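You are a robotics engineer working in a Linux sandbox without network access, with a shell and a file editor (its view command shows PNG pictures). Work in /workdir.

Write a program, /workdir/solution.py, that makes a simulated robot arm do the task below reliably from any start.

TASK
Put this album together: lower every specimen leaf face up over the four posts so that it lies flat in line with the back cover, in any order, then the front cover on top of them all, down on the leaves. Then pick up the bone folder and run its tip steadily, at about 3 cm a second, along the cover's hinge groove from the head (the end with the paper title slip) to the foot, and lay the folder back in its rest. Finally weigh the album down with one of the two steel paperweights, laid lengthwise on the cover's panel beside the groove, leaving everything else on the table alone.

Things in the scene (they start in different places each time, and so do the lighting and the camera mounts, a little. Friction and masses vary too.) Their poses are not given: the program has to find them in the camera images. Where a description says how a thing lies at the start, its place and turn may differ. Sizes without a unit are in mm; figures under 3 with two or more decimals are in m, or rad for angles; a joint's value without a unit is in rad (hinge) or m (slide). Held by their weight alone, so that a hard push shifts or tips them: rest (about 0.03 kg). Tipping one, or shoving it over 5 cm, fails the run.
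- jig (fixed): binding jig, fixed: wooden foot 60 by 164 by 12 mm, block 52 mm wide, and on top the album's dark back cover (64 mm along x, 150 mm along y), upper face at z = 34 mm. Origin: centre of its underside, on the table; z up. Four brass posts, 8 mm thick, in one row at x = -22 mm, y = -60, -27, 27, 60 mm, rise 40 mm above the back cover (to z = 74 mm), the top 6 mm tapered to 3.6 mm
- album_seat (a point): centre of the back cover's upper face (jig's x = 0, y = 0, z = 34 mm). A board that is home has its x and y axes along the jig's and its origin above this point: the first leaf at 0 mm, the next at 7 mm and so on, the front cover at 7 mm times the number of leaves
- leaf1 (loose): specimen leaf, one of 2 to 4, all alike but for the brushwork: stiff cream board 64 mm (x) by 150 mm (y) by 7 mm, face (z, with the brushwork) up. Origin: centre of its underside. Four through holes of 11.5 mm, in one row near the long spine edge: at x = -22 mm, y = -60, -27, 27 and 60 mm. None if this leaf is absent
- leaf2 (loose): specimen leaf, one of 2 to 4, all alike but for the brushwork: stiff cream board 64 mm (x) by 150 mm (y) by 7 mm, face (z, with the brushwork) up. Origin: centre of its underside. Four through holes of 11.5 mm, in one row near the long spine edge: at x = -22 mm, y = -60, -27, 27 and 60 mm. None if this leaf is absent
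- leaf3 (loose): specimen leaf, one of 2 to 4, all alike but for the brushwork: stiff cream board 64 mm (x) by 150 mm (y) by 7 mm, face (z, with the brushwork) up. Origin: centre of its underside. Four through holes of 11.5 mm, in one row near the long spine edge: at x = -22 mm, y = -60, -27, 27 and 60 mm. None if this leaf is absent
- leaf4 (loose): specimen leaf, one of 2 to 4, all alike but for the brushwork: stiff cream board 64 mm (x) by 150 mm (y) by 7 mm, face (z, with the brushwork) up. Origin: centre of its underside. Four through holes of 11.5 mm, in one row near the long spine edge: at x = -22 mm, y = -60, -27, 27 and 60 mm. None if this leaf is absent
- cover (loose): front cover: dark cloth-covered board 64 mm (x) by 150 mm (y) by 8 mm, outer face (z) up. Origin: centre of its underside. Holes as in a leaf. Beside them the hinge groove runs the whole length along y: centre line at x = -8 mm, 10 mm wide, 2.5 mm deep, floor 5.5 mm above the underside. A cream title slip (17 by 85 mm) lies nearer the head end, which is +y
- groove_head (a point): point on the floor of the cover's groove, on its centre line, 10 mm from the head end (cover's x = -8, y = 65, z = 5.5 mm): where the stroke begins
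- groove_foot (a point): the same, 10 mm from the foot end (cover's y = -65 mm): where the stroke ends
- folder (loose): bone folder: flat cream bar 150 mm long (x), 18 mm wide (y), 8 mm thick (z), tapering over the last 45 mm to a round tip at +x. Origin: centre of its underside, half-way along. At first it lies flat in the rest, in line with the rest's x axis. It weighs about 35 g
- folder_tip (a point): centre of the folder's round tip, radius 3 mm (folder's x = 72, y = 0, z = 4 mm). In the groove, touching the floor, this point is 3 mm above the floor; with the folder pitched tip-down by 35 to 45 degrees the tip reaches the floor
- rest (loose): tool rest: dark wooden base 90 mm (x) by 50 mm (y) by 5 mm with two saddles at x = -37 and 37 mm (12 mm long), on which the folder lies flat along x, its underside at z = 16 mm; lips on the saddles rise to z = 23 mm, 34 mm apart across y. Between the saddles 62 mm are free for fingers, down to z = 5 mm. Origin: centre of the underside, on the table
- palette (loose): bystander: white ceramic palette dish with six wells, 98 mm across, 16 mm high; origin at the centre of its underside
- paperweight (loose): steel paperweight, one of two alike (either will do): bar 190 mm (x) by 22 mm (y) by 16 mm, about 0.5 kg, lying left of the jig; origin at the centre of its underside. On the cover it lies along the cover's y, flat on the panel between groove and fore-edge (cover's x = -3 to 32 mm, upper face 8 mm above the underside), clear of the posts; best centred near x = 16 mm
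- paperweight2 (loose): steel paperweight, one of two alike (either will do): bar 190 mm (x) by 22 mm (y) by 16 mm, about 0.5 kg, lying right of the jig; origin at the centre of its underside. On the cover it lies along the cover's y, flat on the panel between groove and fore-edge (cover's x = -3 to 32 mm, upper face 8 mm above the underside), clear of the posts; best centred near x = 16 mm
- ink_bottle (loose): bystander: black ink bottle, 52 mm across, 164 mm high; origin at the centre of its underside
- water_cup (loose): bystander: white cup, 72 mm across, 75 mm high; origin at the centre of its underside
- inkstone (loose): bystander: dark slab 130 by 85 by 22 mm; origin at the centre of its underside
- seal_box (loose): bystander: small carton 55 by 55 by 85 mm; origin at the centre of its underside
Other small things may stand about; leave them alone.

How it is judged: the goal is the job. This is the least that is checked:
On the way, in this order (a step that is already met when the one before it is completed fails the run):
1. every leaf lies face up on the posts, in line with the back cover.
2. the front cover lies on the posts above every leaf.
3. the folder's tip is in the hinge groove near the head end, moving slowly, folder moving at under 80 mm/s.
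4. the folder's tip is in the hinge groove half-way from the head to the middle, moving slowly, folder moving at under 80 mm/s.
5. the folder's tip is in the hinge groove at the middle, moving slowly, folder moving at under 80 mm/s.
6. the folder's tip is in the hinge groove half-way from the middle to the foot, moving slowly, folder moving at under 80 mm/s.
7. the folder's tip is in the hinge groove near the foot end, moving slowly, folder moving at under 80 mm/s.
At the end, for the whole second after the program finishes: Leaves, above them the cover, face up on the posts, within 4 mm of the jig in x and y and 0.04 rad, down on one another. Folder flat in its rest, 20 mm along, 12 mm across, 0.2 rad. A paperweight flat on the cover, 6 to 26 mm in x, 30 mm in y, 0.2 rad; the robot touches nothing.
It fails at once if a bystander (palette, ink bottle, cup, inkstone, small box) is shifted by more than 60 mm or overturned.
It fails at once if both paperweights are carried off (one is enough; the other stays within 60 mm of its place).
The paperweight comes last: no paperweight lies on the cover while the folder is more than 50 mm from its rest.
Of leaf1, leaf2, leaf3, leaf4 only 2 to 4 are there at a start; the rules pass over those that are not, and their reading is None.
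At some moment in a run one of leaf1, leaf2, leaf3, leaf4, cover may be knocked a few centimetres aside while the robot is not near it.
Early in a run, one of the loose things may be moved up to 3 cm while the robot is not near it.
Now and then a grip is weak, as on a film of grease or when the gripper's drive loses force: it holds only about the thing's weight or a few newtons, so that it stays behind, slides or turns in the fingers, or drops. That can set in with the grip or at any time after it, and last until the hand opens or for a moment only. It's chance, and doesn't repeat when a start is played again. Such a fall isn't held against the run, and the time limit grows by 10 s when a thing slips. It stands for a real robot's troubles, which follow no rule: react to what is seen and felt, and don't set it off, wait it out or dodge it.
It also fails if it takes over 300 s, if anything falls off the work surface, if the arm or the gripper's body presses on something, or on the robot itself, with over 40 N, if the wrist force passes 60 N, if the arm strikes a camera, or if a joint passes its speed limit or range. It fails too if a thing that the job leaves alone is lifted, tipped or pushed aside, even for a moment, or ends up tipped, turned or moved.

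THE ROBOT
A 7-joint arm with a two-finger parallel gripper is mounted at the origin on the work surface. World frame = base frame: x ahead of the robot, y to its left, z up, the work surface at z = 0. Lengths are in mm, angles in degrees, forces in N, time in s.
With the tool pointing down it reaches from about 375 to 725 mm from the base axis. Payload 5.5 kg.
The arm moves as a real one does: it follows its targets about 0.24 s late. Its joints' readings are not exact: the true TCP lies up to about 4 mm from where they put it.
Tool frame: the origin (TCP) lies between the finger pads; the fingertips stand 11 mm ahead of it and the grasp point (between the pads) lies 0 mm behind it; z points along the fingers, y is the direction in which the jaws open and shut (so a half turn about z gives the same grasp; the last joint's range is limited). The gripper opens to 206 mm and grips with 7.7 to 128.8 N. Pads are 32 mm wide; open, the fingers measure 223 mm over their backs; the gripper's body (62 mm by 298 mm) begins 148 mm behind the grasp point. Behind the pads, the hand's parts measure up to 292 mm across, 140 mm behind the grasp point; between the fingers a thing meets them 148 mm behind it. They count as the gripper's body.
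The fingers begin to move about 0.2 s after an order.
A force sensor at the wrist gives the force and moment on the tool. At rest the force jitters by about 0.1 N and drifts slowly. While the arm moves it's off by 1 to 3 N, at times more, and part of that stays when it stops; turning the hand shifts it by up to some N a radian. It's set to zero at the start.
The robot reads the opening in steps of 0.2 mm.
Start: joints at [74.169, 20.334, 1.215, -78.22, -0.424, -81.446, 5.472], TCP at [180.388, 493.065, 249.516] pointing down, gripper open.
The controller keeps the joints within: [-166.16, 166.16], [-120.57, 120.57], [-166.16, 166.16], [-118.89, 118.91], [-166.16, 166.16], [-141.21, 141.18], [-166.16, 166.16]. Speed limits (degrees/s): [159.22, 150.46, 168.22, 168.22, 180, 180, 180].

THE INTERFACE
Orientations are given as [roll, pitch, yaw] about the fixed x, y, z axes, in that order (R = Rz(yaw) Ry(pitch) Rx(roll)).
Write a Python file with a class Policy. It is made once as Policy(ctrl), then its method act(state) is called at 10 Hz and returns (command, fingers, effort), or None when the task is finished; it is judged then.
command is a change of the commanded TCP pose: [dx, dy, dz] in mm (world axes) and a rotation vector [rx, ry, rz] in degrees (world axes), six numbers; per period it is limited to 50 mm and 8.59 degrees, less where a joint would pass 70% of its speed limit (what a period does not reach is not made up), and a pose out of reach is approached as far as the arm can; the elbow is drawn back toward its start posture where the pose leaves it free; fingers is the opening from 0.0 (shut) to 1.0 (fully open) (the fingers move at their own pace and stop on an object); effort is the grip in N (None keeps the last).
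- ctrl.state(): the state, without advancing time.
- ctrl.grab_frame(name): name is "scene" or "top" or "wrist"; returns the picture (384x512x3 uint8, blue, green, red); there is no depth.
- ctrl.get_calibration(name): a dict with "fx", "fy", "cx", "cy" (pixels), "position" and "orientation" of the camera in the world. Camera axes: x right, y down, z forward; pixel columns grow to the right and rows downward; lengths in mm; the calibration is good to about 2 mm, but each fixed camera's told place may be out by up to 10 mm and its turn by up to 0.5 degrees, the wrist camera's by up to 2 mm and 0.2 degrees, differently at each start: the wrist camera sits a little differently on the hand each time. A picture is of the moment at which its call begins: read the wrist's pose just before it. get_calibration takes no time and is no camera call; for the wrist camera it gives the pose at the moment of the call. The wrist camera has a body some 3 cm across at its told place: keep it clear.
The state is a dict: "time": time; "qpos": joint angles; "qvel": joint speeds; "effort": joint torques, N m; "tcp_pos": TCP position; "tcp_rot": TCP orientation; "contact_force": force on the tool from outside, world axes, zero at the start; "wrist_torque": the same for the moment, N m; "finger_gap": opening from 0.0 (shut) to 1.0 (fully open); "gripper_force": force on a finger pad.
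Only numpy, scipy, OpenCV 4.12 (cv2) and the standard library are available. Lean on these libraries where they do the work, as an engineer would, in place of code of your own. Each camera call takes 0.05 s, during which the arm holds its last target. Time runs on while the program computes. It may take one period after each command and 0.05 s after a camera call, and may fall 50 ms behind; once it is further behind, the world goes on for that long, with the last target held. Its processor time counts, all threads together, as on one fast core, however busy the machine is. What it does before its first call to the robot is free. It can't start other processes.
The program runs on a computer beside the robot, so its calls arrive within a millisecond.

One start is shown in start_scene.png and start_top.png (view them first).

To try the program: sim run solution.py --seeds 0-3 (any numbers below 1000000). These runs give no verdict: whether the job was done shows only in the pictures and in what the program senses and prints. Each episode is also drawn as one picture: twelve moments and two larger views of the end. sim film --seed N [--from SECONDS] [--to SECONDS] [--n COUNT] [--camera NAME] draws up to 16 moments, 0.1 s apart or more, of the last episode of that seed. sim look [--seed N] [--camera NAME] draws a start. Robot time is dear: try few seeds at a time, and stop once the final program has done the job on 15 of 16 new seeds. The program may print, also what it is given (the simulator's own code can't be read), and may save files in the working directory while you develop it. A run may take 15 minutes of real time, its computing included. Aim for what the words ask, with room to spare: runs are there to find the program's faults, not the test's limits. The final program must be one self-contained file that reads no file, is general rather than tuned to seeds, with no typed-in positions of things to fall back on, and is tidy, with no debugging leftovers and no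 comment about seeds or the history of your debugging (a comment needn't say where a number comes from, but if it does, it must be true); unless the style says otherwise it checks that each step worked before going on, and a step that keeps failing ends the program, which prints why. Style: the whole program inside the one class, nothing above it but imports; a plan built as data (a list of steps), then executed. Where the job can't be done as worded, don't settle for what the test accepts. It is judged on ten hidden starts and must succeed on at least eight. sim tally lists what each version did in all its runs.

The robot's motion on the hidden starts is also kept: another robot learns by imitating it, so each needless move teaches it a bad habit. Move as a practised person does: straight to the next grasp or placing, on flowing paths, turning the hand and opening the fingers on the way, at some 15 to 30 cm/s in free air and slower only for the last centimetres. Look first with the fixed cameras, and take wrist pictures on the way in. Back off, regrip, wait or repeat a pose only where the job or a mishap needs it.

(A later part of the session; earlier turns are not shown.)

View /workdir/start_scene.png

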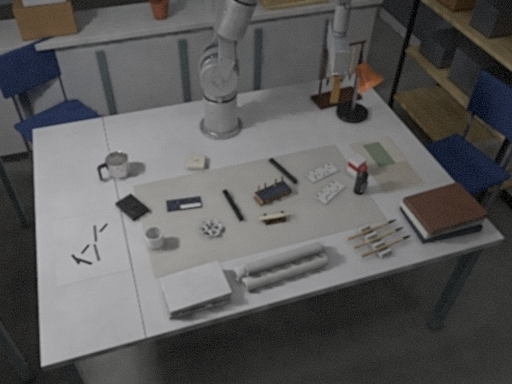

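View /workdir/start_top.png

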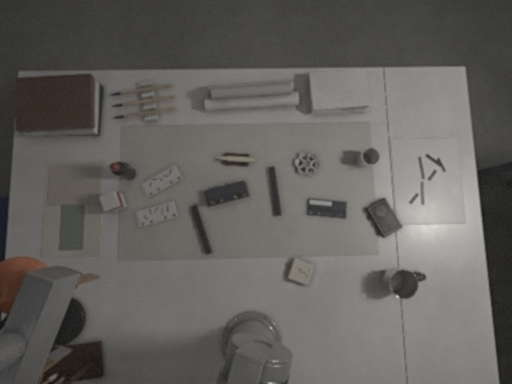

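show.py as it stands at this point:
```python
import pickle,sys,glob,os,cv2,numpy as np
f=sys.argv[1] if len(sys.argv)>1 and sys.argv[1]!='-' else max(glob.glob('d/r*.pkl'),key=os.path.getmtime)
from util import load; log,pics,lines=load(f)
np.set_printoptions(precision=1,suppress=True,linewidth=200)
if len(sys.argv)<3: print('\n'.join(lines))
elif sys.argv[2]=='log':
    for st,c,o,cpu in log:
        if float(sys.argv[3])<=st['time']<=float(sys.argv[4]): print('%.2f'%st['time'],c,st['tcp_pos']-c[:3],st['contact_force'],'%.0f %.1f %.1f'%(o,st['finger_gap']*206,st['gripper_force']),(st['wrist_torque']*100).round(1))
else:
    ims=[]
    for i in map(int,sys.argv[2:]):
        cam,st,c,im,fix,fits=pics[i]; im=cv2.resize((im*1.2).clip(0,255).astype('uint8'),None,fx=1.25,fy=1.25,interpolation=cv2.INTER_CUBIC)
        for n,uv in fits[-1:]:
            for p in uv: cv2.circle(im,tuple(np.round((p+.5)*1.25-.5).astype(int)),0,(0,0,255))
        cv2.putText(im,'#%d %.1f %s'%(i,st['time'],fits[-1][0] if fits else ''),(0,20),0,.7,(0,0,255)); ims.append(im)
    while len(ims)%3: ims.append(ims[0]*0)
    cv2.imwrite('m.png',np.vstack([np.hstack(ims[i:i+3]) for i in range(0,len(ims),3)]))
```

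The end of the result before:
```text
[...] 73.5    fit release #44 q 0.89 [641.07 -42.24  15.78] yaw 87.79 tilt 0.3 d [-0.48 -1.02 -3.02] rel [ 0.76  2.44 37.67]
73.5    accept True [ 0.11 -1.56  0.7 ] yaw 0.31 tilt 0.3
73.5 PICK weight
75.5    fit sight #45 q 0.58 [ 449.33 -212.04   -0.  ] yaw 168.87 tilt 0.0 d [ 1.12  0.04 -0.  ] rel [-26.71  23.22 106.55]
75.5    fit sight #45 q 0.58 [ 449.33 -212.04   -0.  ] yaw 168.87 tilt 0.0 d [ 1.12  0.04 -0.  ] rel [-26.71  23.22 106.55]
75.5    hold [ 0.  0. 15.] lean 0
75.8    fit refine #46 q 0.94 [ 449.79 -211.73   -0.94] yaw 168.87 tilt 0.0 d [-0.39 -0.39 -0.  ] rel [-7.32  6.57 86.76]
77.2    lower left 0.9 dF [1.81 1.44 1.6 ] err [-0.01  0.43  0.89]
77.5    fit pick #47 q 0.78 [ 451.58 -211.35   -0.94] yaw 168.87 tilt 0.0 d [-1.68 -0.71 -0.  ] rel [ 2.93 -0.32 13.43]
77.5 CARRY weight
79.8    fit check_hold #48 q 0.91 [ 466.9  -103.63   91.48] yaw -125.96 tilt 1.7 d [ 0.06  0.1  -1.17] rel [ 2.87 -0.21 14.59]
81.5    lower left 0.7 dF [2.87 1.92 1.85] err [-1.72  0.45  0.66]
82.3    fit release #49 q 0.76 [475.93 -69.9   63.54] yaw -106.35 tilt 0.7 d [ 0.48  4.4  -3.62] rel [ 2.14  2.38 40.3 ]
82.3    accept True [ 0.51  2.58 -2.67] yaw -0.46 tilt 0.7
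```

```bash
cd /workdir; python3 show.py d/r219737941.pkl log 43.2 54 | awk 'NR%2==0' | cut -c1-130; python3 show.py d/r219737941.pkl log 290 290.3;  python3 show.py d/r219738067.pkl log 63.5 70 | cut -c1-130;python3 show.py d/r219738067.pkl 27 29 30 41 42 45 46 47 49; sim film --seed 0 --from 42.5 --to 53 --n 16 --camera wrist
```

View /workdir/m.png

```text
43.33 [508.1 -70.  132.7 180.   40.   96.7] [7.  0.9 2.8] [-1.7  0.6 -1.4] 0 17.2 70.0 [156.   26.5 -10.2]
43.58 [511.4 -71.2 118.1 180.   40.   96.6] [-1.4  3.5 18.9] [0.3 0.3 0.7] 0 17.2 70.0 [150.   16.8  -0.3]
43.77 [511.4 -71.2 114.7 180.   40.   96.6] [ 0.3  1.6 12.9] [-0.3 -0.8 -0.3] 0 17.2 70.0 [154.5  16.1   2.2]
43.98 [511.4 -71.2 113.3 180.   40.   96.6] [-0.6  0.3  3.8] [-0.3 -0.8 -0.7] 0 17.2 70.0 [158.2  19.6  -2. ]
44.17 [511.4 -71.2 111.9 180.   40.   96.6] [0.3 0.2 3.3] [-0.2 -0.1 -0.6] 0 17.2 70.0 [153.3  16.3   0.3]
44.38 [511.4 -71.2 110.4 180.   40.   96.6] [ 0.3 -0.2  3.1] [ 0.1 -0.3 -0.3] 0 17.2 70.0 [154.1  17.9   0.2]
44.58 [511.4 -71.2 109.  180.   40.   96.6] [ 0.2 -0.7  2.9] [-0.2 -0.  -0.2] 0 17.2 70.0 [145.3  16.8   0.6]
44.77 [511.6 -75.7 110.4 180.   40.   96.6] [-0.   4.   0.4] [ 0.2 -1.3  4.9] 0 17.2 70.0 [46.5  4.7 -0.7]
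44.98 [511.9 -81.7 110.3 180.   40.   96.6] [-0.1  9.6  0. ] [-1.3  1.4  5.2] 0 17.2 70.0 [119.4  33.8  -9.4]
45.17 [512.1 -87.8 110.3 180.   40.   96.6] [ 0.1 13.3 -0.5] [-0.4  3.3  6.5] 0 17.2 70.0 [150.5  17.4   0.1]
45.38 [512.4 -93.8 110.4 180.   40.   96.6] [ 0.3 14.2 -1.1] [0.6 3.9 8.8] 0 17.2 70.0 [131.6   5.    6.5]
45.58 [512.7 -99.9 110.7 180.   40.   96.6] [ 0.1 14.  -1.8] [-0.1  3.9 11.6] 0 17.2 70.0 [115.4  -1.3   7.3]
45.77 [ 512.9 -105.9  111.1  180.    40.    96.6] [ 0.  13.8 -2.5] [-0.2  4.1 11.9] 0 17.2 70.0 [119.6   0.7   7.4]
45.98 [ 513.2 -111.9  111.5  180.    40.    96.6] [-0.  13.8 -2.6] [-0.3  4.4 10.1] 0 17.2 70.0 [125.4   2.2   6.2]
46.17 [ 513.5 -118.   111.8  180.    40.    96.6] [-0.1 13.8 -2.5] [-0.1  4.2  8.3] 0 17.2 70.0 [145.1   7.4   3.6]
46.38 [ 513.7 -124.   111.9  180.    40.    96.6] [-0.2 13.8 -2.4] [-0.   3.9  8.1] 0 17.2 70.0 [145.4   9.7   1.7]
46.58 [ 514.  -130.1  112.   180.    40.    96.6] [-0.2 13.7 -2.3] [-0.2  3.2  6.3] 0 17.2 70.0 [145.5   9.7   3.6]
46.77 [ 514.3 -136.1  112.   180.    40.    96.6] [-0.2 13.7 -2.2] [-0.5  3.2  7.4] 0 17.2 70.0 [140.4  11.1   4.3]
46.98 [ 514.6 -142.2  112.1  180.    40.    96.6] [-0.1 13.7 -2.2] [-0.9  2.9  6.5] 0 17.2 70.0 [147.3  11.9   1.8]
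47.17 [ 514.8 -148.2  112.1  180.    40.    96.6] [-0.1 13.7 -2.2] [0.8 2.6 6.5] 0 17.2 70.0 [137.2   9.2   2.2]
47.38 [ 515.1 -154.2  112.1  180.    40.    96.6] [-0.1 13.7 -2.2] [-0.6  2.8  6.2] 0 17.2 70.0 [138.1  10.1   3.6]
47.58 [ 515.4 -160.3  112.1  180.    40.    96.6] [-0.1 13.7 -2.1] [-0.3  2.2  5.4] 0 17.2 70.0 [138.8   9.5   1.5]
47.77 [ 515.6 -166.3  112.   180.    40.    96.6] [-0.  13.8 -2.1] [0.  2.6 6.1] 0 17.2 70.0 [143.8  11.2   1.8]
47.98 [ 515.9 -172.4  112.   180.    40.    96.6] [ 0.  13.8 -2.1] [-0.5  2.8  6.1] 0 17.2 70.0 [145.6  10.7   3.1]
48.17 [ 516.2 -178.4  112.   180.    40.    96.6] [ 0.1 13.8 -2.2] [-0.4  2.9  7. ] 0 17.2 70.0 [139.9  11.3   3. ]
48.38 [ 516.4 -184.4  112.1  180.    40.    96.6] [ 0.1 13.8 -2.2] [-0.1  3.4  6.6] 0 17.2 70.0 [135.    9.    3.3]
48.58 [ 516.7 -190.5  112.   180.    40.    96.6] [ 0.2 13.8 -2.2] [-0.2  3.   5.9] 0 17.2 70.0 [139.5   9.3   3.4]
48.77 [ 517.  -196.5  112.   180.    40.    96.6] [ 0.2 13.8 -2.1] [-0.2  3.   5.7] 0 17.2 70.0 [140.3  10.    4.5]
48.98 [ 517.2 -201.   112.   180.    40.    96.6] [ 0.3 12.3 -2.1] [-0.   2.5  5.6] 0 17.2 70.0 [139.6   8.7   2.5]
49.17 [ 517.2 -201.   112.   180.    40.    96.6] [ 0.5  6.6 -2.1] [0.2 2.2 6.1] 0 17.2 70.0 [142.2   4.    5.3]
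49.38 [ 517.2 -201.   112.   180.    40.    96.6] [ 0.5  4.  -2. ] [0.  1.6 6.5] 0 17.2 70.0 [112.2   4.    3. ]
49.58 [ 517.2 -201.   112.   180.    40.    96.6] [ 0.5  3.5 -1.9] [0.2 0.8 6.6] 0 17.2 70.0 [91.5  4.6  3.3]
49.77 [ 517.2 -201.   112.   180.    40.    96.6] [ 0.5  3.4 -1.9] [0.1 1.  6.6] 0 17.2 70.0 [88.   4.3  3. ]
49.98 [ 517.2 -201.   112.   180.    40.    96.6] [ 0.5  3.4 -2. ] [0.2 0.6 6.4] 0 17.2 70.0 [87.8  3.7  2.4]
50.17 [ 517.2 -201.   112.   180.    40.    96.6] [ 0.6  3.4 -2. ] [0.1 0.6 6.4] 0 17.2 70.0 [86.5  3.3  2.2]
50.38 [ 517.2 -201.   112.1  180.    40.    96.6] [ 0.6  3.4 -2. ] [0.2 0.8 6.5] 0 17.2 70.0 [86.5  2.8  3.4]
50.58 [ 517.2 -201.   112.1  180.    40.    96.6] [ 0.6  3.4 -2. ] [0.4 0.9 6.7] 0 17.2 70.0 [85.7  2.2  3. ]
50.77 [ 517.2 -201.   112.1  180.    40.    96.6] [ 0.6  3.4 -2. ] [0.3 0.7 6.5] 0 17.2 70.0 [87.1  2.6  2.6]
50.98 [ 517.2 -201.   112.1  180.    40.    96.6] [ 0.6  3.4 -2.1] [0.  0.8 6.6] 0 17.2 70.0 [86.9  3.1  4.3]
51.17 [ 517.2 -201.   112.1  180.    40.    96.6] [ 0.6  3.4 -2.1] [-0.1  0.8  6.3] 0 17.2 70.0 [88.1  2.8  3. ]
51.38 [ 517.2 -201.   112.2  180.    40.    96.6] [ 0.6  3.4 -2.1] [0.3 0.7 6.7] 0 17.2 70.0 [87.4  1.4  4. ]
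51.58 [ 517.2 -201.   112.2  180.    40.    96.6] [ 0.5  3.4 -2.1] [0.2 1.1 6.4] 0 17.2 70.0 [88.8  1.3  3.9]
51.77 [ 517.2 -201.   112.2  180.    40.    96.6] [ 0.5  3.4 -2.1] [0.2 1.  6.5] 0 17.2 70.0 [88.2  2.1  4.6]
51.98 [ 517.2 -201.   112.2  180.    40.    96.6] [ 0.5  3.4 -2.1] [0.5 0.9 6.4] 0 17.2 70.0 [88.4  0.9  4.2]
52.17 [ 517.2 -201.   112.2  180.    40.    96.6] [ 0.5  3.4 -2.1] [0.2 1.2 6.9] 0 17.2 70.0 [88.6  1.2  4.9]
52.38 [ 517.2 -201.   112.2  180.    40.    96.6] [ 0.6  3.4 -2.2] [0.3 1.1 6.6] 0 17.2 70.0 [88.7  0.5  4.9]
52.58 [ 517.2 -201.   112.3  180.    40.    96.6] [ 0.5  3.4 -2.2] [0.2 0.9 6.3] 0 17.2 70.0 [90.2 -0.6  4.8]
52.77 [ 517.2 -201.   112.3  180.    40.    96.6] [ 0.5  3.4 -2.2] [0.2 0.9 6.5] 0 17.2 70.0 [91.3 -0.5  4.3]
52.98 [ 517.2 -201.   112.3  180.    40.    96.6] [ 0.5  3.4 -2.2] [0.4 1.1 6.5] 0 17.2 70.0 [89.6 -0.5  5.2]
53.17 [ 517.2 -201.   112.3  180.    40.    96.6] [ 0.5  3.4 -2.2] [0.  1.  6.7] 0 17.2 70.0 [91.5  0.8  5.5]
53.38 [ 517.2 -201.   112.3  180.    40.    96.6] [ 0.6  3.4 -2.3] [0.4 1.2 6.4] 0 17.2 70.0 [92.7  0.2  4.8]
53.58 [ 517.2 -201.   112.3  180.    40.    96.6] [ 0.6  3.4 -2.3] [0.3 1.  6.6] 0 17.2 70.0 [91.7 -1.1  5.9]
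53.77 [ 517.2 -201.   112.4  180.    40.    96.6] [ 0.6  3.4 -2.3] [0.4 1.  6.3] 0 17.2 70.0 [93.  -1.   5.7]
53.98 [ 517.2 -201.   112.4  180.    40.    96.6] [ 0.5  3.4 -2.3] [0.4 0.9 6.5] 0 17.2 70.0 [92.9 -1.8  5.6]
290.07 [ 517.2 -201.   112.5  180.    40.    96.6] [ 1.   3.4 -2.5] [-1.3  0.9  6.6] 0 17.2 70.0 [ 82.9  47.9 -17.5]
290.18 [ 517.2 -201.   112.5  180.    40.    96.6] [ 1.   3.4 -2.5] [-1.3  0.7  6.1] 0 17.2 70.0 [ 82.4  47.9 -17.7]
290.27 [ 517.2 -201.   112.5  180.    40.    96.6] [ 1.   3.4 -2.5] [-1.2  0.7  6.1] 0 17.2 70.0 [ 82.3  48.7 -17.6]
63.55 [457.7 -52.9 115.7 180.4  39.9  78.8] [-1.4 -2.7  8.1] [ 0.2 -0.4 -0.7] 0 17.2 70.0 [153.  -33.6   1.3]
63.65 [457.7 -52.9 115.  180.4  39.9  78.8] [-1.2 -1.6  5.1] [-0.7  0.1 -0.8] 0 17.2 70.0 [154.6 -31.8   0.3]
63.75 [457.7 -52.9 114.3 180.4  39.9  78.8] [-0.6 -0.1  3.7] [ 0.6 -0.2 -0.1] 0 17.2 70.0 [155.  -31.1  -1. ]
63.85 [457.7 -52.9 113.6 180.4  39.9  78.8] [0.  0.8 3.4] [-0.1  0.  -0.2] 0 17.2 70.0 [153.1 -30.2   0.7]
63.95 [457.7 -52.9 112.9 180.4  39.9  78.8] [0.3 1.2 3.3] [ 0.  -0.3 -0.3] 0 17.2 70.0 [150.6 -32.4   0.2]
64.05 [457.7 -52.9 112.2 180.4  39.9  78.8] [0.3 1.3 3.1] [-0.   0.  -0.2] 0 17.2 70.0 [153.  -30.4  -0.3]
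64.15 [457.7 -52.9 111.5 180.4  39.9  78.8] [0.2 1.  2.9] [ 0.1  0.2 -0.3] 0 17.2 70.0 [152.1 -31.9   0. ]
64.25 [457.7 -52.9 110.8 180.4  39.9  78.8] [0.2 0.6 2.8] [ 0.  -0.3 -0.2] 0 17.2 70.0 [151.4 -32.5   1. ]
64.35 [457.7 -52.9 110.1 180.4  39.9  78.8] [0.1 0.4 2.8] [0.1 0.  0.4] 0 17.2 70.0 [151.  -30.5   0.2]
64.45 [457.7 -52.9 109.4 180.4  39.9  78.8] [0.1 0.3 2.8] [-0.2 -0.1 -0.2] 0 17.2 70.0 [151.7 -32.   -1.3]
64.55 [457.7 -52.9 108.7 180.4  39.9  78.8] [0.1 0.3 2.8] [0.4 0.1 1.2] 0 17.2 70.0 [123.8 -24.9  -0.2]
64.65 [457.3 -54.4 110.2 180.4  39.9  78.8] [0.5 1.5 0.8] [-0.  -0.3  3.6] 0 17.2 70.0 [ 86.5 -11.3  -1.7]
64.75 [456.4 -57.3 110.2 180.4  39.9  78.8] [1.3 4.2 0.3] [-0.8 -0.8  5.8] 0 17.2 70.0 [47.2 -2.7 -3.2]
64.85 [455.6 -60.2 110.1 180.4  39.9  78.8] [2.1 6.9 0. ] [0.1 1.2 6.7] 0 17.2 70.0 [ 97.5 -11.2  -2.2]
64.95 [454.8 -63.1 110.2 180.4  39.9  78.8] [ 2.8  9.  -0.6] [0.1 2.2 8.8] 0 17.2 70.0 [ 94.4 -18.7  -0.9]
65.05 [454.  -66.  110.4 180.4  39.9  78.8] [ 2.8 10.1 -1.5] [ 1.8  4.1 12.5] 0 17.2 70.0 [108.8 -42.9  11.4]
65.15 [453.1 -68.9 110.6 180.4  39.9  78.8] [ 2.9 11.1 -2.8] [ 1.6  3.2 14. ] 0 17.2 70.0 [ 52.5 -36.3  11.1]
65.25 [452.3 -71.8 110.9 180.4  39.9  78.8] [ 3.  12.2 -3.8] [ 2.3  5.4 15. ] 0 17.2 70.0 [103.5 -59.6  17.7]
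65.35 [451.5 -74.8 111.3 180.4  39.9  78.8] [ 3.  13.  -4.2] [ 2.4  4.7 14.6] 0 17.2 70.0 [ 86.3 -39.7  11.6]
65.45 [450.6 -77.7 111.6 180.4  39.9  78.8] [ 2.9 13.  -4.3] [ 2.   4.4 13.3] 0 17.2 70.0 [107.1 -45.3   9.7]
65.55 [449.8 -80.6 111.8 180.4  39.9  78.8] [ 2.9 12.9 -4.2] [ 0.6  4.1 12.5] 0 17.2 70.0 [107.6 -47.8  11. ]
65.65 [449.  -83.5 112.  180.4  39.9  78.8] [ 2.9 12.9 -4.2] [ 1.6  3.9 11.2] 0 17.2 70.0 [115.5 -48.9  12.2]
65.75 [448.2 -86.4 112.2 180.4  39.9  78.8] [ 2.9 12.9 -4.2] [ 2.1  3.5 10.9] 0 17.2 70.0 [102.3 -49.8  14.2]
65.85 [447.3 -89.3 112.4 180.4  39.9  78.8] [ 2.8 12.9 -4.1] [1.8 3.1 9.7] 0 17.2 70.0 [108.5 -53.9  15. ]
65.95 [446.5 -92.2 112.5 180.4  39.9  78.8] [ 2.8 12.9 -4. ] [1.2 3.4 9.3] 0 17.2 70.0 [125.5 -57.4  15.4]
66.05 [445.7 -95.1 112.6 180.4  39.9  78.8] [ 2.8 12.9 -4. ] [2.2 2.8 8.3] 0 17.2 70.0 [127.  -58.5  13.4]
66.15 [444.9 -98.  112.6 180.4  39.9  78.8] [ 2.8 12.9 -3.9] [1.5 3.3 8.2] 0 17.2 70.0 [117.2 -56.   15.2]
66.25 [ 444.  -100.9  112.7  180.4   39.9   78.8] [ 2.8 12.9 -3.8] [2.1 2.7 7.1] 0 17.2 70.0 [120.8 -59.4  15.6]
66.35 [ 443.2 -103.8  112.7  180.4   39.9   78.8] [ 2.8 12.9 -3.8] [2.5 3.4 7.4] 0 17.2 70.0 [118.8 -58.8  16.4]
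66.45 [ 442.4 -106.7  112.7  180.4   39.9   78.8] [ 2.9 12.9 -3.7] [1.4 2.9 6.4] 0 17.2 70.0 [124.7 -60.9  16.2]
66.55 [ 441.5 -109.7  112.7  180.4   39.9   78.8] [ 2.9 12.9 -3.7] [1.8 2.3 6. ] 0 17.2 70.0 [121.3 -61.5  16.4]
66.65 [ 440.7 -112.6  112.7  180.4   39.9   78.8] [ 2.9 12.9 -3.6] [1.5 1.5 6.6] 0 17.2 70.0 [124.5 -61.6  16.3]
66.75 [ 439.9 -115.5  112.7  180.4   39.9   78.8] [ 2.9 12.9 -3.6] [1.3 2.8 6. ] 0 17.2 70.0 [125.7 -60.1  16.7]
66.85 [ 439.1 -118.4  112.7  180.4   39.9   78.8] [ 2.9 12.9 -3.6] [1.7 2.5 5.8] 0 17.2 70.0 [127.8 -61.7  17.4]
66.95 [ 438.2 -121.3  112.7  180.4   39.9   78.8] [ 2.9 12.9 -3.5] [2.1 2.3 6.9] 0 17.2 70.0 [130.3 -61.2  14.3]
67.05 [ 437.4 -124.2  112.7  180.4   39.9   78.8] [ 3.  12.9 -3.6] [1.2 2.4 6.7] 0 17.2 70.0 [129.9 -60.7  17. ]
67.15 [ 436.6 -127.1  112.7  180.4   39.9   78.8] [ 3.  12.9 -3.6] [1.9 2.1 6.5] 0 17.2 70.0 [126.2 -59.7  15.7]
67.25 [ 435.8 -130.   112.7  180.4   39.9   78.8] [ 3.  12.9 -3.6] [1.9 2.2 6.6] 0 17.2 70.0 [124.7 -59.3  16.4]
67.35 [ 434.9 -132.9  112.7  180.4   39.9   78.8] [ 3.  12.9 -3.5] [1.4 2.3 6.8] 0 17.2 70.0 [123.1 -58.8  16.7]
67.45 [ 434.1 -135.8  112.7  180.4   39.9   78.8] [ 3.  12.9 -3.6] [1.9 2.  7.2] 0 17.2 70.0 [120.7 -58.1  16.2]
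67.55 [ 433.3 -138.7  112.7  180.4   39.9   78.8] [ 3.  12.9 -3.6] [2.  2.  6.1] 0 17.2 70.0 [120.3 -60.   15.1]
67.65 [ 432.4 -141.6  112.7  180.4   39.9   78.8] [ 3.1 12.9 -3.5] [2.  2.3 6.5] 0 17.2 70.0 [122.2 -59.3  15.2]
67.75 [ 431.6 -144.5  112.7  180.4   39.9   78.8] [ 3.1 12.9 -3.5] [1.6 2.6 6.8] 0 17.2 70.0 [122.1 -58.7  15.9]
67.85 [ 430.8 -147.5  112.7  180.4   39.9   78.8] [ 3.1 12.9 -3.5] [2.  2.8 7. ] 0 17.2 70.0 [122.2 -57.5  15.7]
67.95 [ 430.  -150.4  112.7  180.4   39.9   78.8] [ 3.1 12.9 -3.6] [1.6 2.1 7.2] 0 17.2 70.0 [121.2 -57.5  15.7]
68.05 [ 429.1 -153.3  112.7  180.4   39.9   78.8] [ 3.2 12.9 -3.5] [2.2 2.1 6.5] 0 17.2 70.0 [123.  -57.   14.8]
68.15 [ 428.3 -156.2  112.7  180.4   39.9   78.8] [ 3.2 12.9 -3.5] [1.8 2.4 6.3] 0 17.2 70.0 [126.1 -58.5  14.6]
68.25 [ 427.5 -159.1  112.7  180.4   39.9   78.8] [ 3.2 12.9 -3.5] [1.  2.4 5.8] 0 17.2 70.0 [128.9 -59.   15.7]
68.35 [ 426.7 -162.   112.7  180.4   39.9   78.8] [ 3.2 12.9 -3.4] [1.3 2.2 5.4] 0 17.2 70.0 [122.8 -56.5  15. ]
68.45 [ 425.8 -164.9  112.7  180.4   39.9   78.8] [ 3.2 12.9 -3.4] [1.9 2.  6.6] 0 17.2 70.0 [124.2 -57.1  14. ]
68.55 [ 425.  -167.8  112.7  180.4   39.9   78.8] [ 3.2 12.9 -3.4] [1.6 1.6 6.1] 0 17.2 70.0 [129.8 -56.8  13.9]
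68.65 [ 424.2 -170.7  112.6  180.4   39.9   78.8] [ 3.3 12.9 -3.4] [1.5 2.2 6.3] 0 17.2 70.0 [125.  -56.4  14.8]
68.75 [ 423.3 -173.6  112.6  180.4   39.9   78.8] [ 3.3 12.9 -3.4] [1.6 2.6 6.5] 0 17.2 70.0 [120.4 -55.6  14.7]
68.85 [ 422.5 -176.5  112.6  180.4   39.9   78.8] [ 3.3 12.9 -3.4] [1.3 2.1 6.2] 0 17.2 70.0 [120.2 -55.2  14.7]
68.95 [ 422.1 -178.   112.6  180.4   39.9   78.8] [ 2.9 11.5 -3.4] [1.8 2.3 6.1] 0 17.2 70.0 [121.7 -54.7  14.6]
69.05 [ 422.1 -178.   112.6  180.4   39.9   78.8] [ 2.1  8.6 -3.4] [1.3 2.2 6.5] 0 17.2 70.0 [122.5 -54.9  13.4]
69.15 [ 422.1 -178.   112.6  180.4   39.9   78.8] [ 1.3  6.  -3.4] [1.4 1.9 6.6] 0 17.2 70.0 [130.9 -61.8  16.3]
69.25 [ 422.1 -178.   112.6  180.4   39.9   78.8] [ 0.7  4.3 -3.4] [1.6 1.5 6.2] 0 17.2 70.0 [126.1 -62.7  17. ]
69.35 [ 422.1 -178.   112.6  180.4   39.9   78.8] [ 0.5  3.6 -3.3] [1.6 1.7 6.7] 0 17.2 70.0 [114.1 -53.8  13.9]
69.45 [ 422.1 -178.   112.6  180.4   39.9   78.8] [ 0.5  3.3 -3.3] [1.1 1.4 6.5] 0 17.2 70.0 [109.4 -48.3  12.2]
69.55 [ 422.1 -178.   112.6  180.4   39.9   78.8] [ 0.4  3.1 -3.3] [1.2 1.9 6.6] 0 17.2 70.0 [119.  -47.2  10.9]
69.65 [ 422.1 -178.   112.6  180.4   39.9   78.8] [ 0.4  3.1 -3.3] [1.2 2.2 5.9] 0 17.2 70.0 [132.2 -46.8   9.3]
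69.75 [ 422.1 -178.   116.8  180.4   39.9   78.8] [ 0.4  3.  -7.4] [1.2 2.  6.6] 0 17.2 70.0 [120.2 -46.9   8.8]
69.90 [ 422.1 -178.   126.8  180.4   39.9   78.8] [  0.4   2.8 -17.4] [1.4 2.1 5.8] 0 17.2 70.0 [130.6 -49.4   9.3]
70.00 [ 422.1 -178.   136.9  180.4   39.9   78.8] [  0.7   2.9 -27. ] [0.2 1.  2.8] 0 17.2 70.0 [125.1 -18.5  -4.1]
picture: /workdir/pics/part_1_0.png
```

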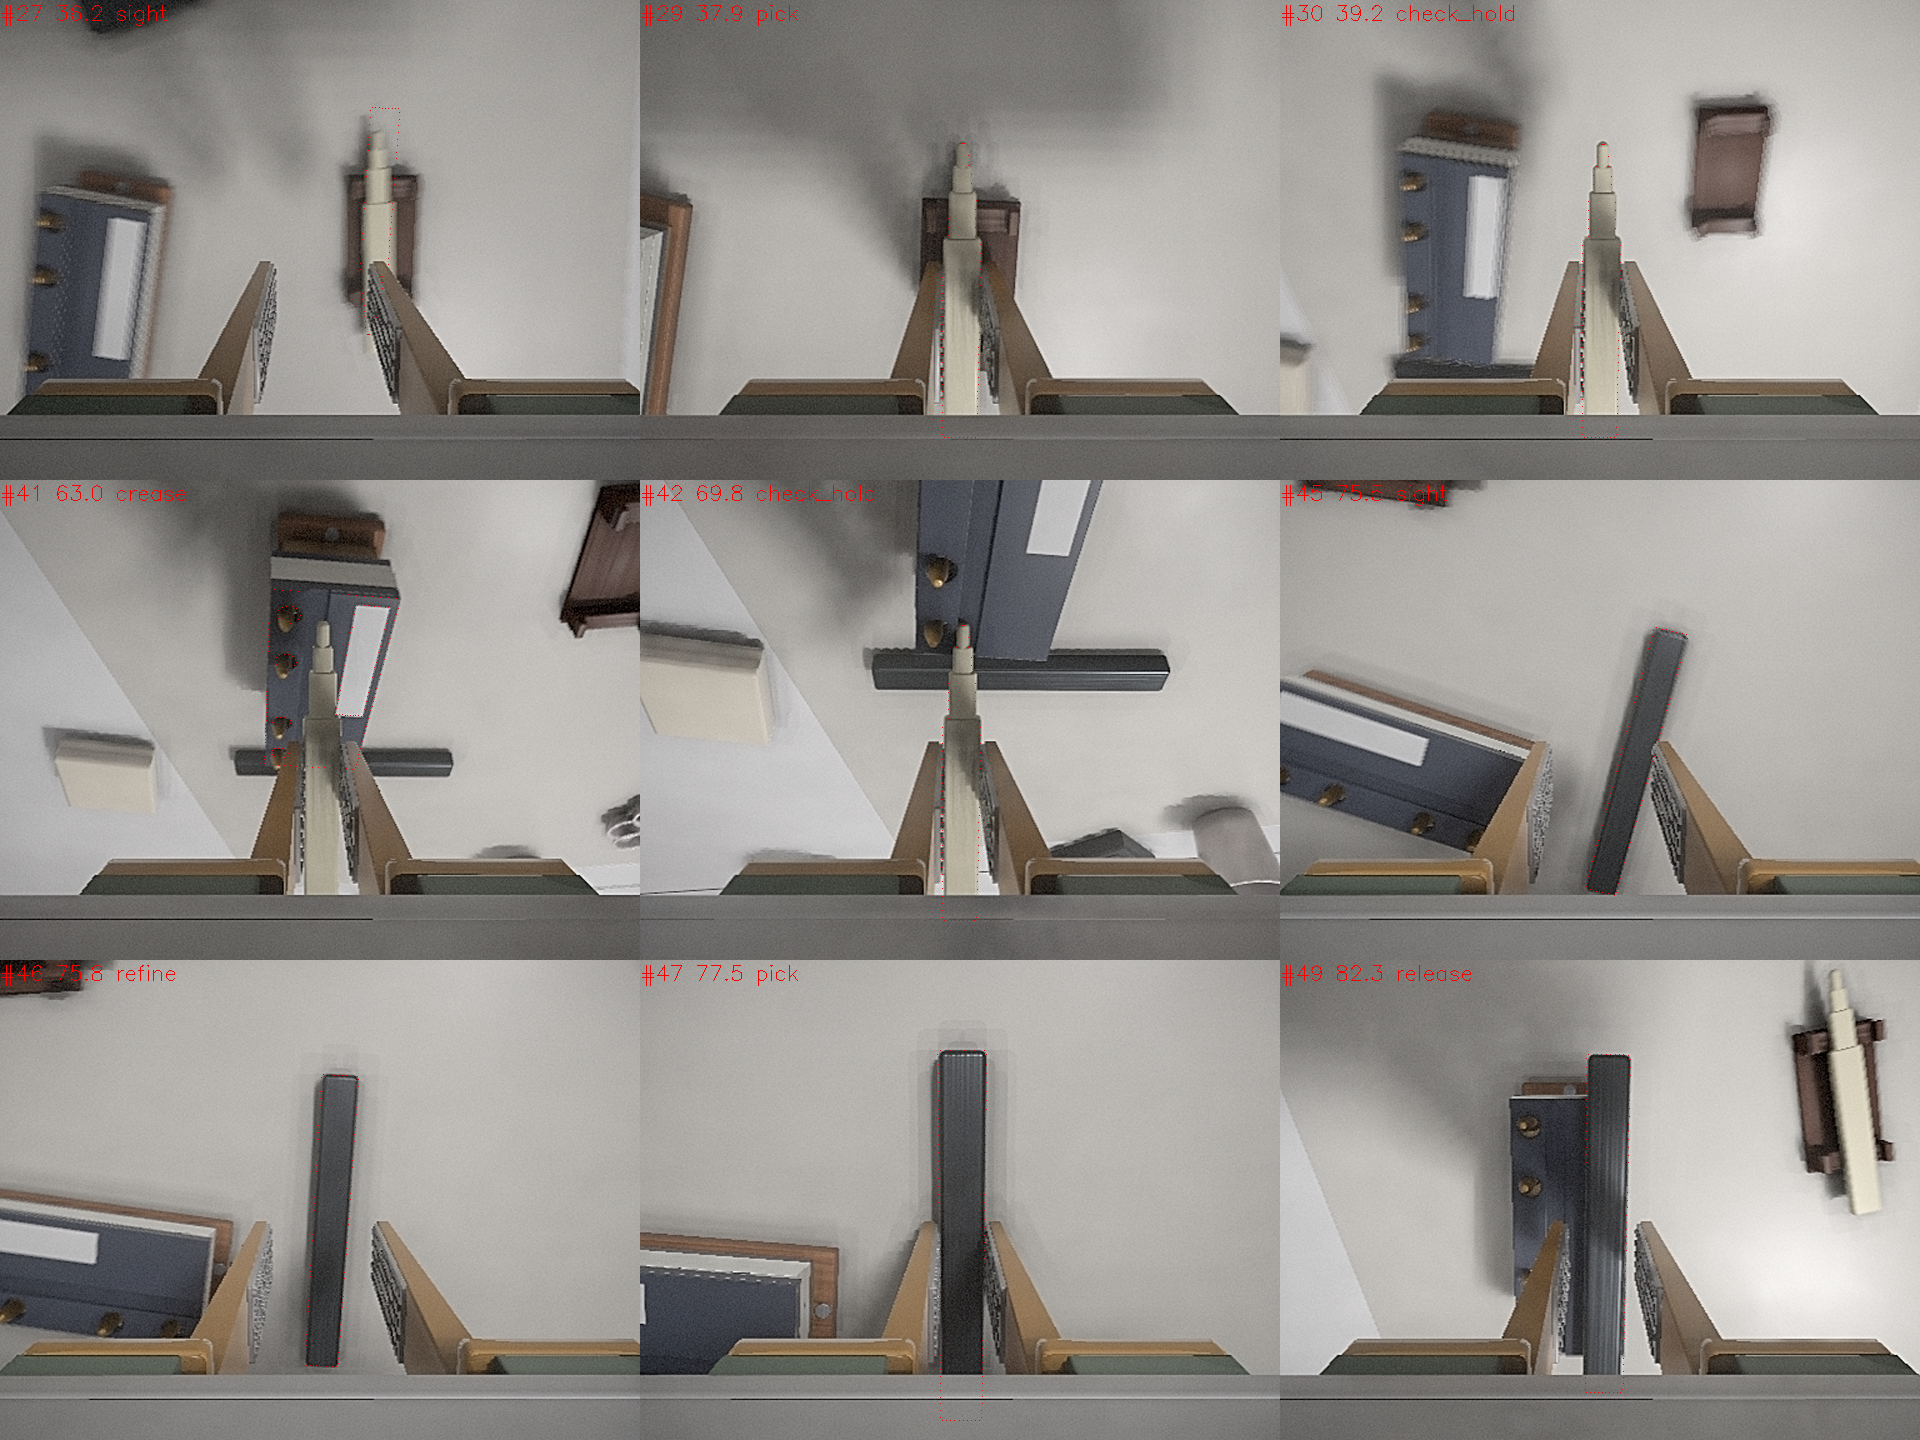

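View /workdir/pics/part_1_0.png

```bash
cd /workdir; sim film --seed 0 --from 68.5 --to 78 --n 12 --camera wrist; python3 show.py d/r219737940.pkl | grep -v " cal " | tail -60 | cut -c1-150
```

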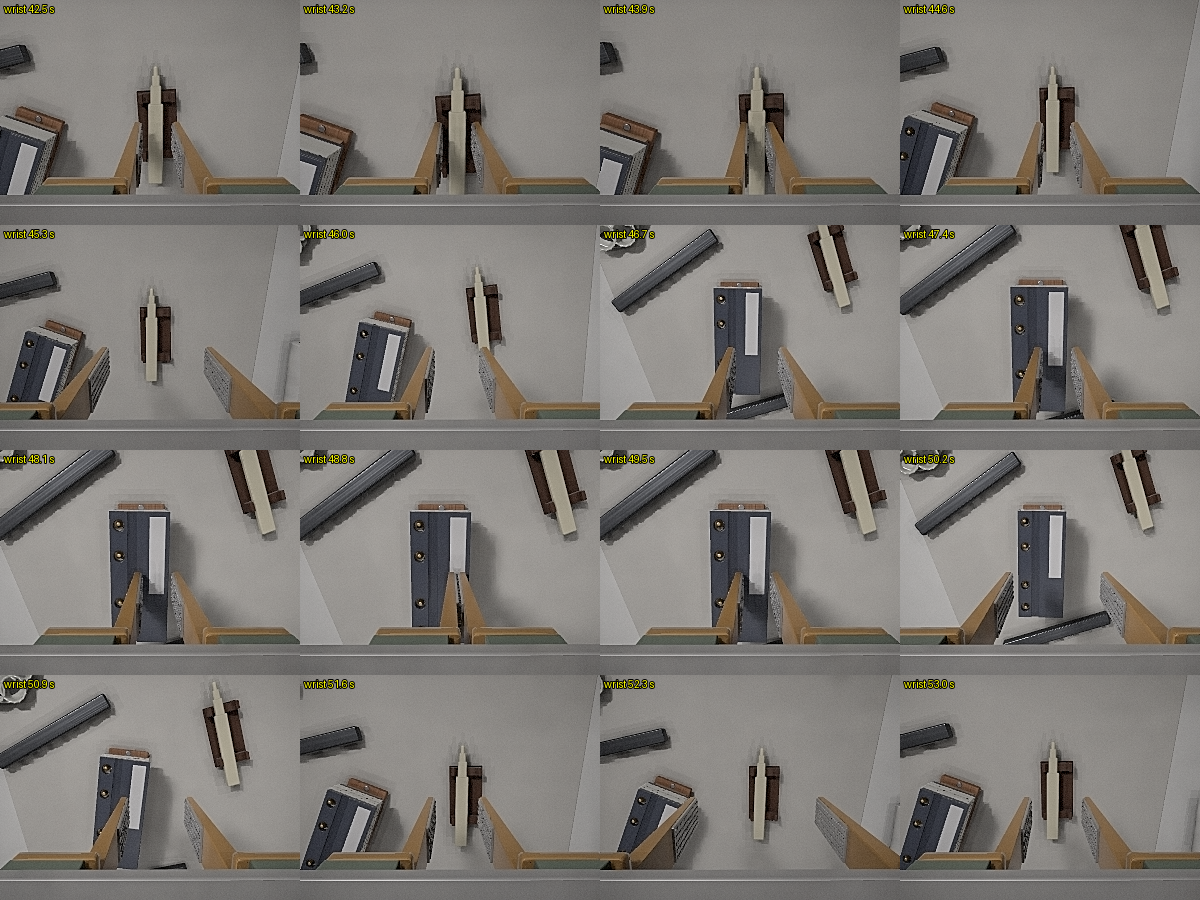

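```text
picture: /workdir/pics/part_2_0.png
```

View /workdir/pics/part_2_0.png

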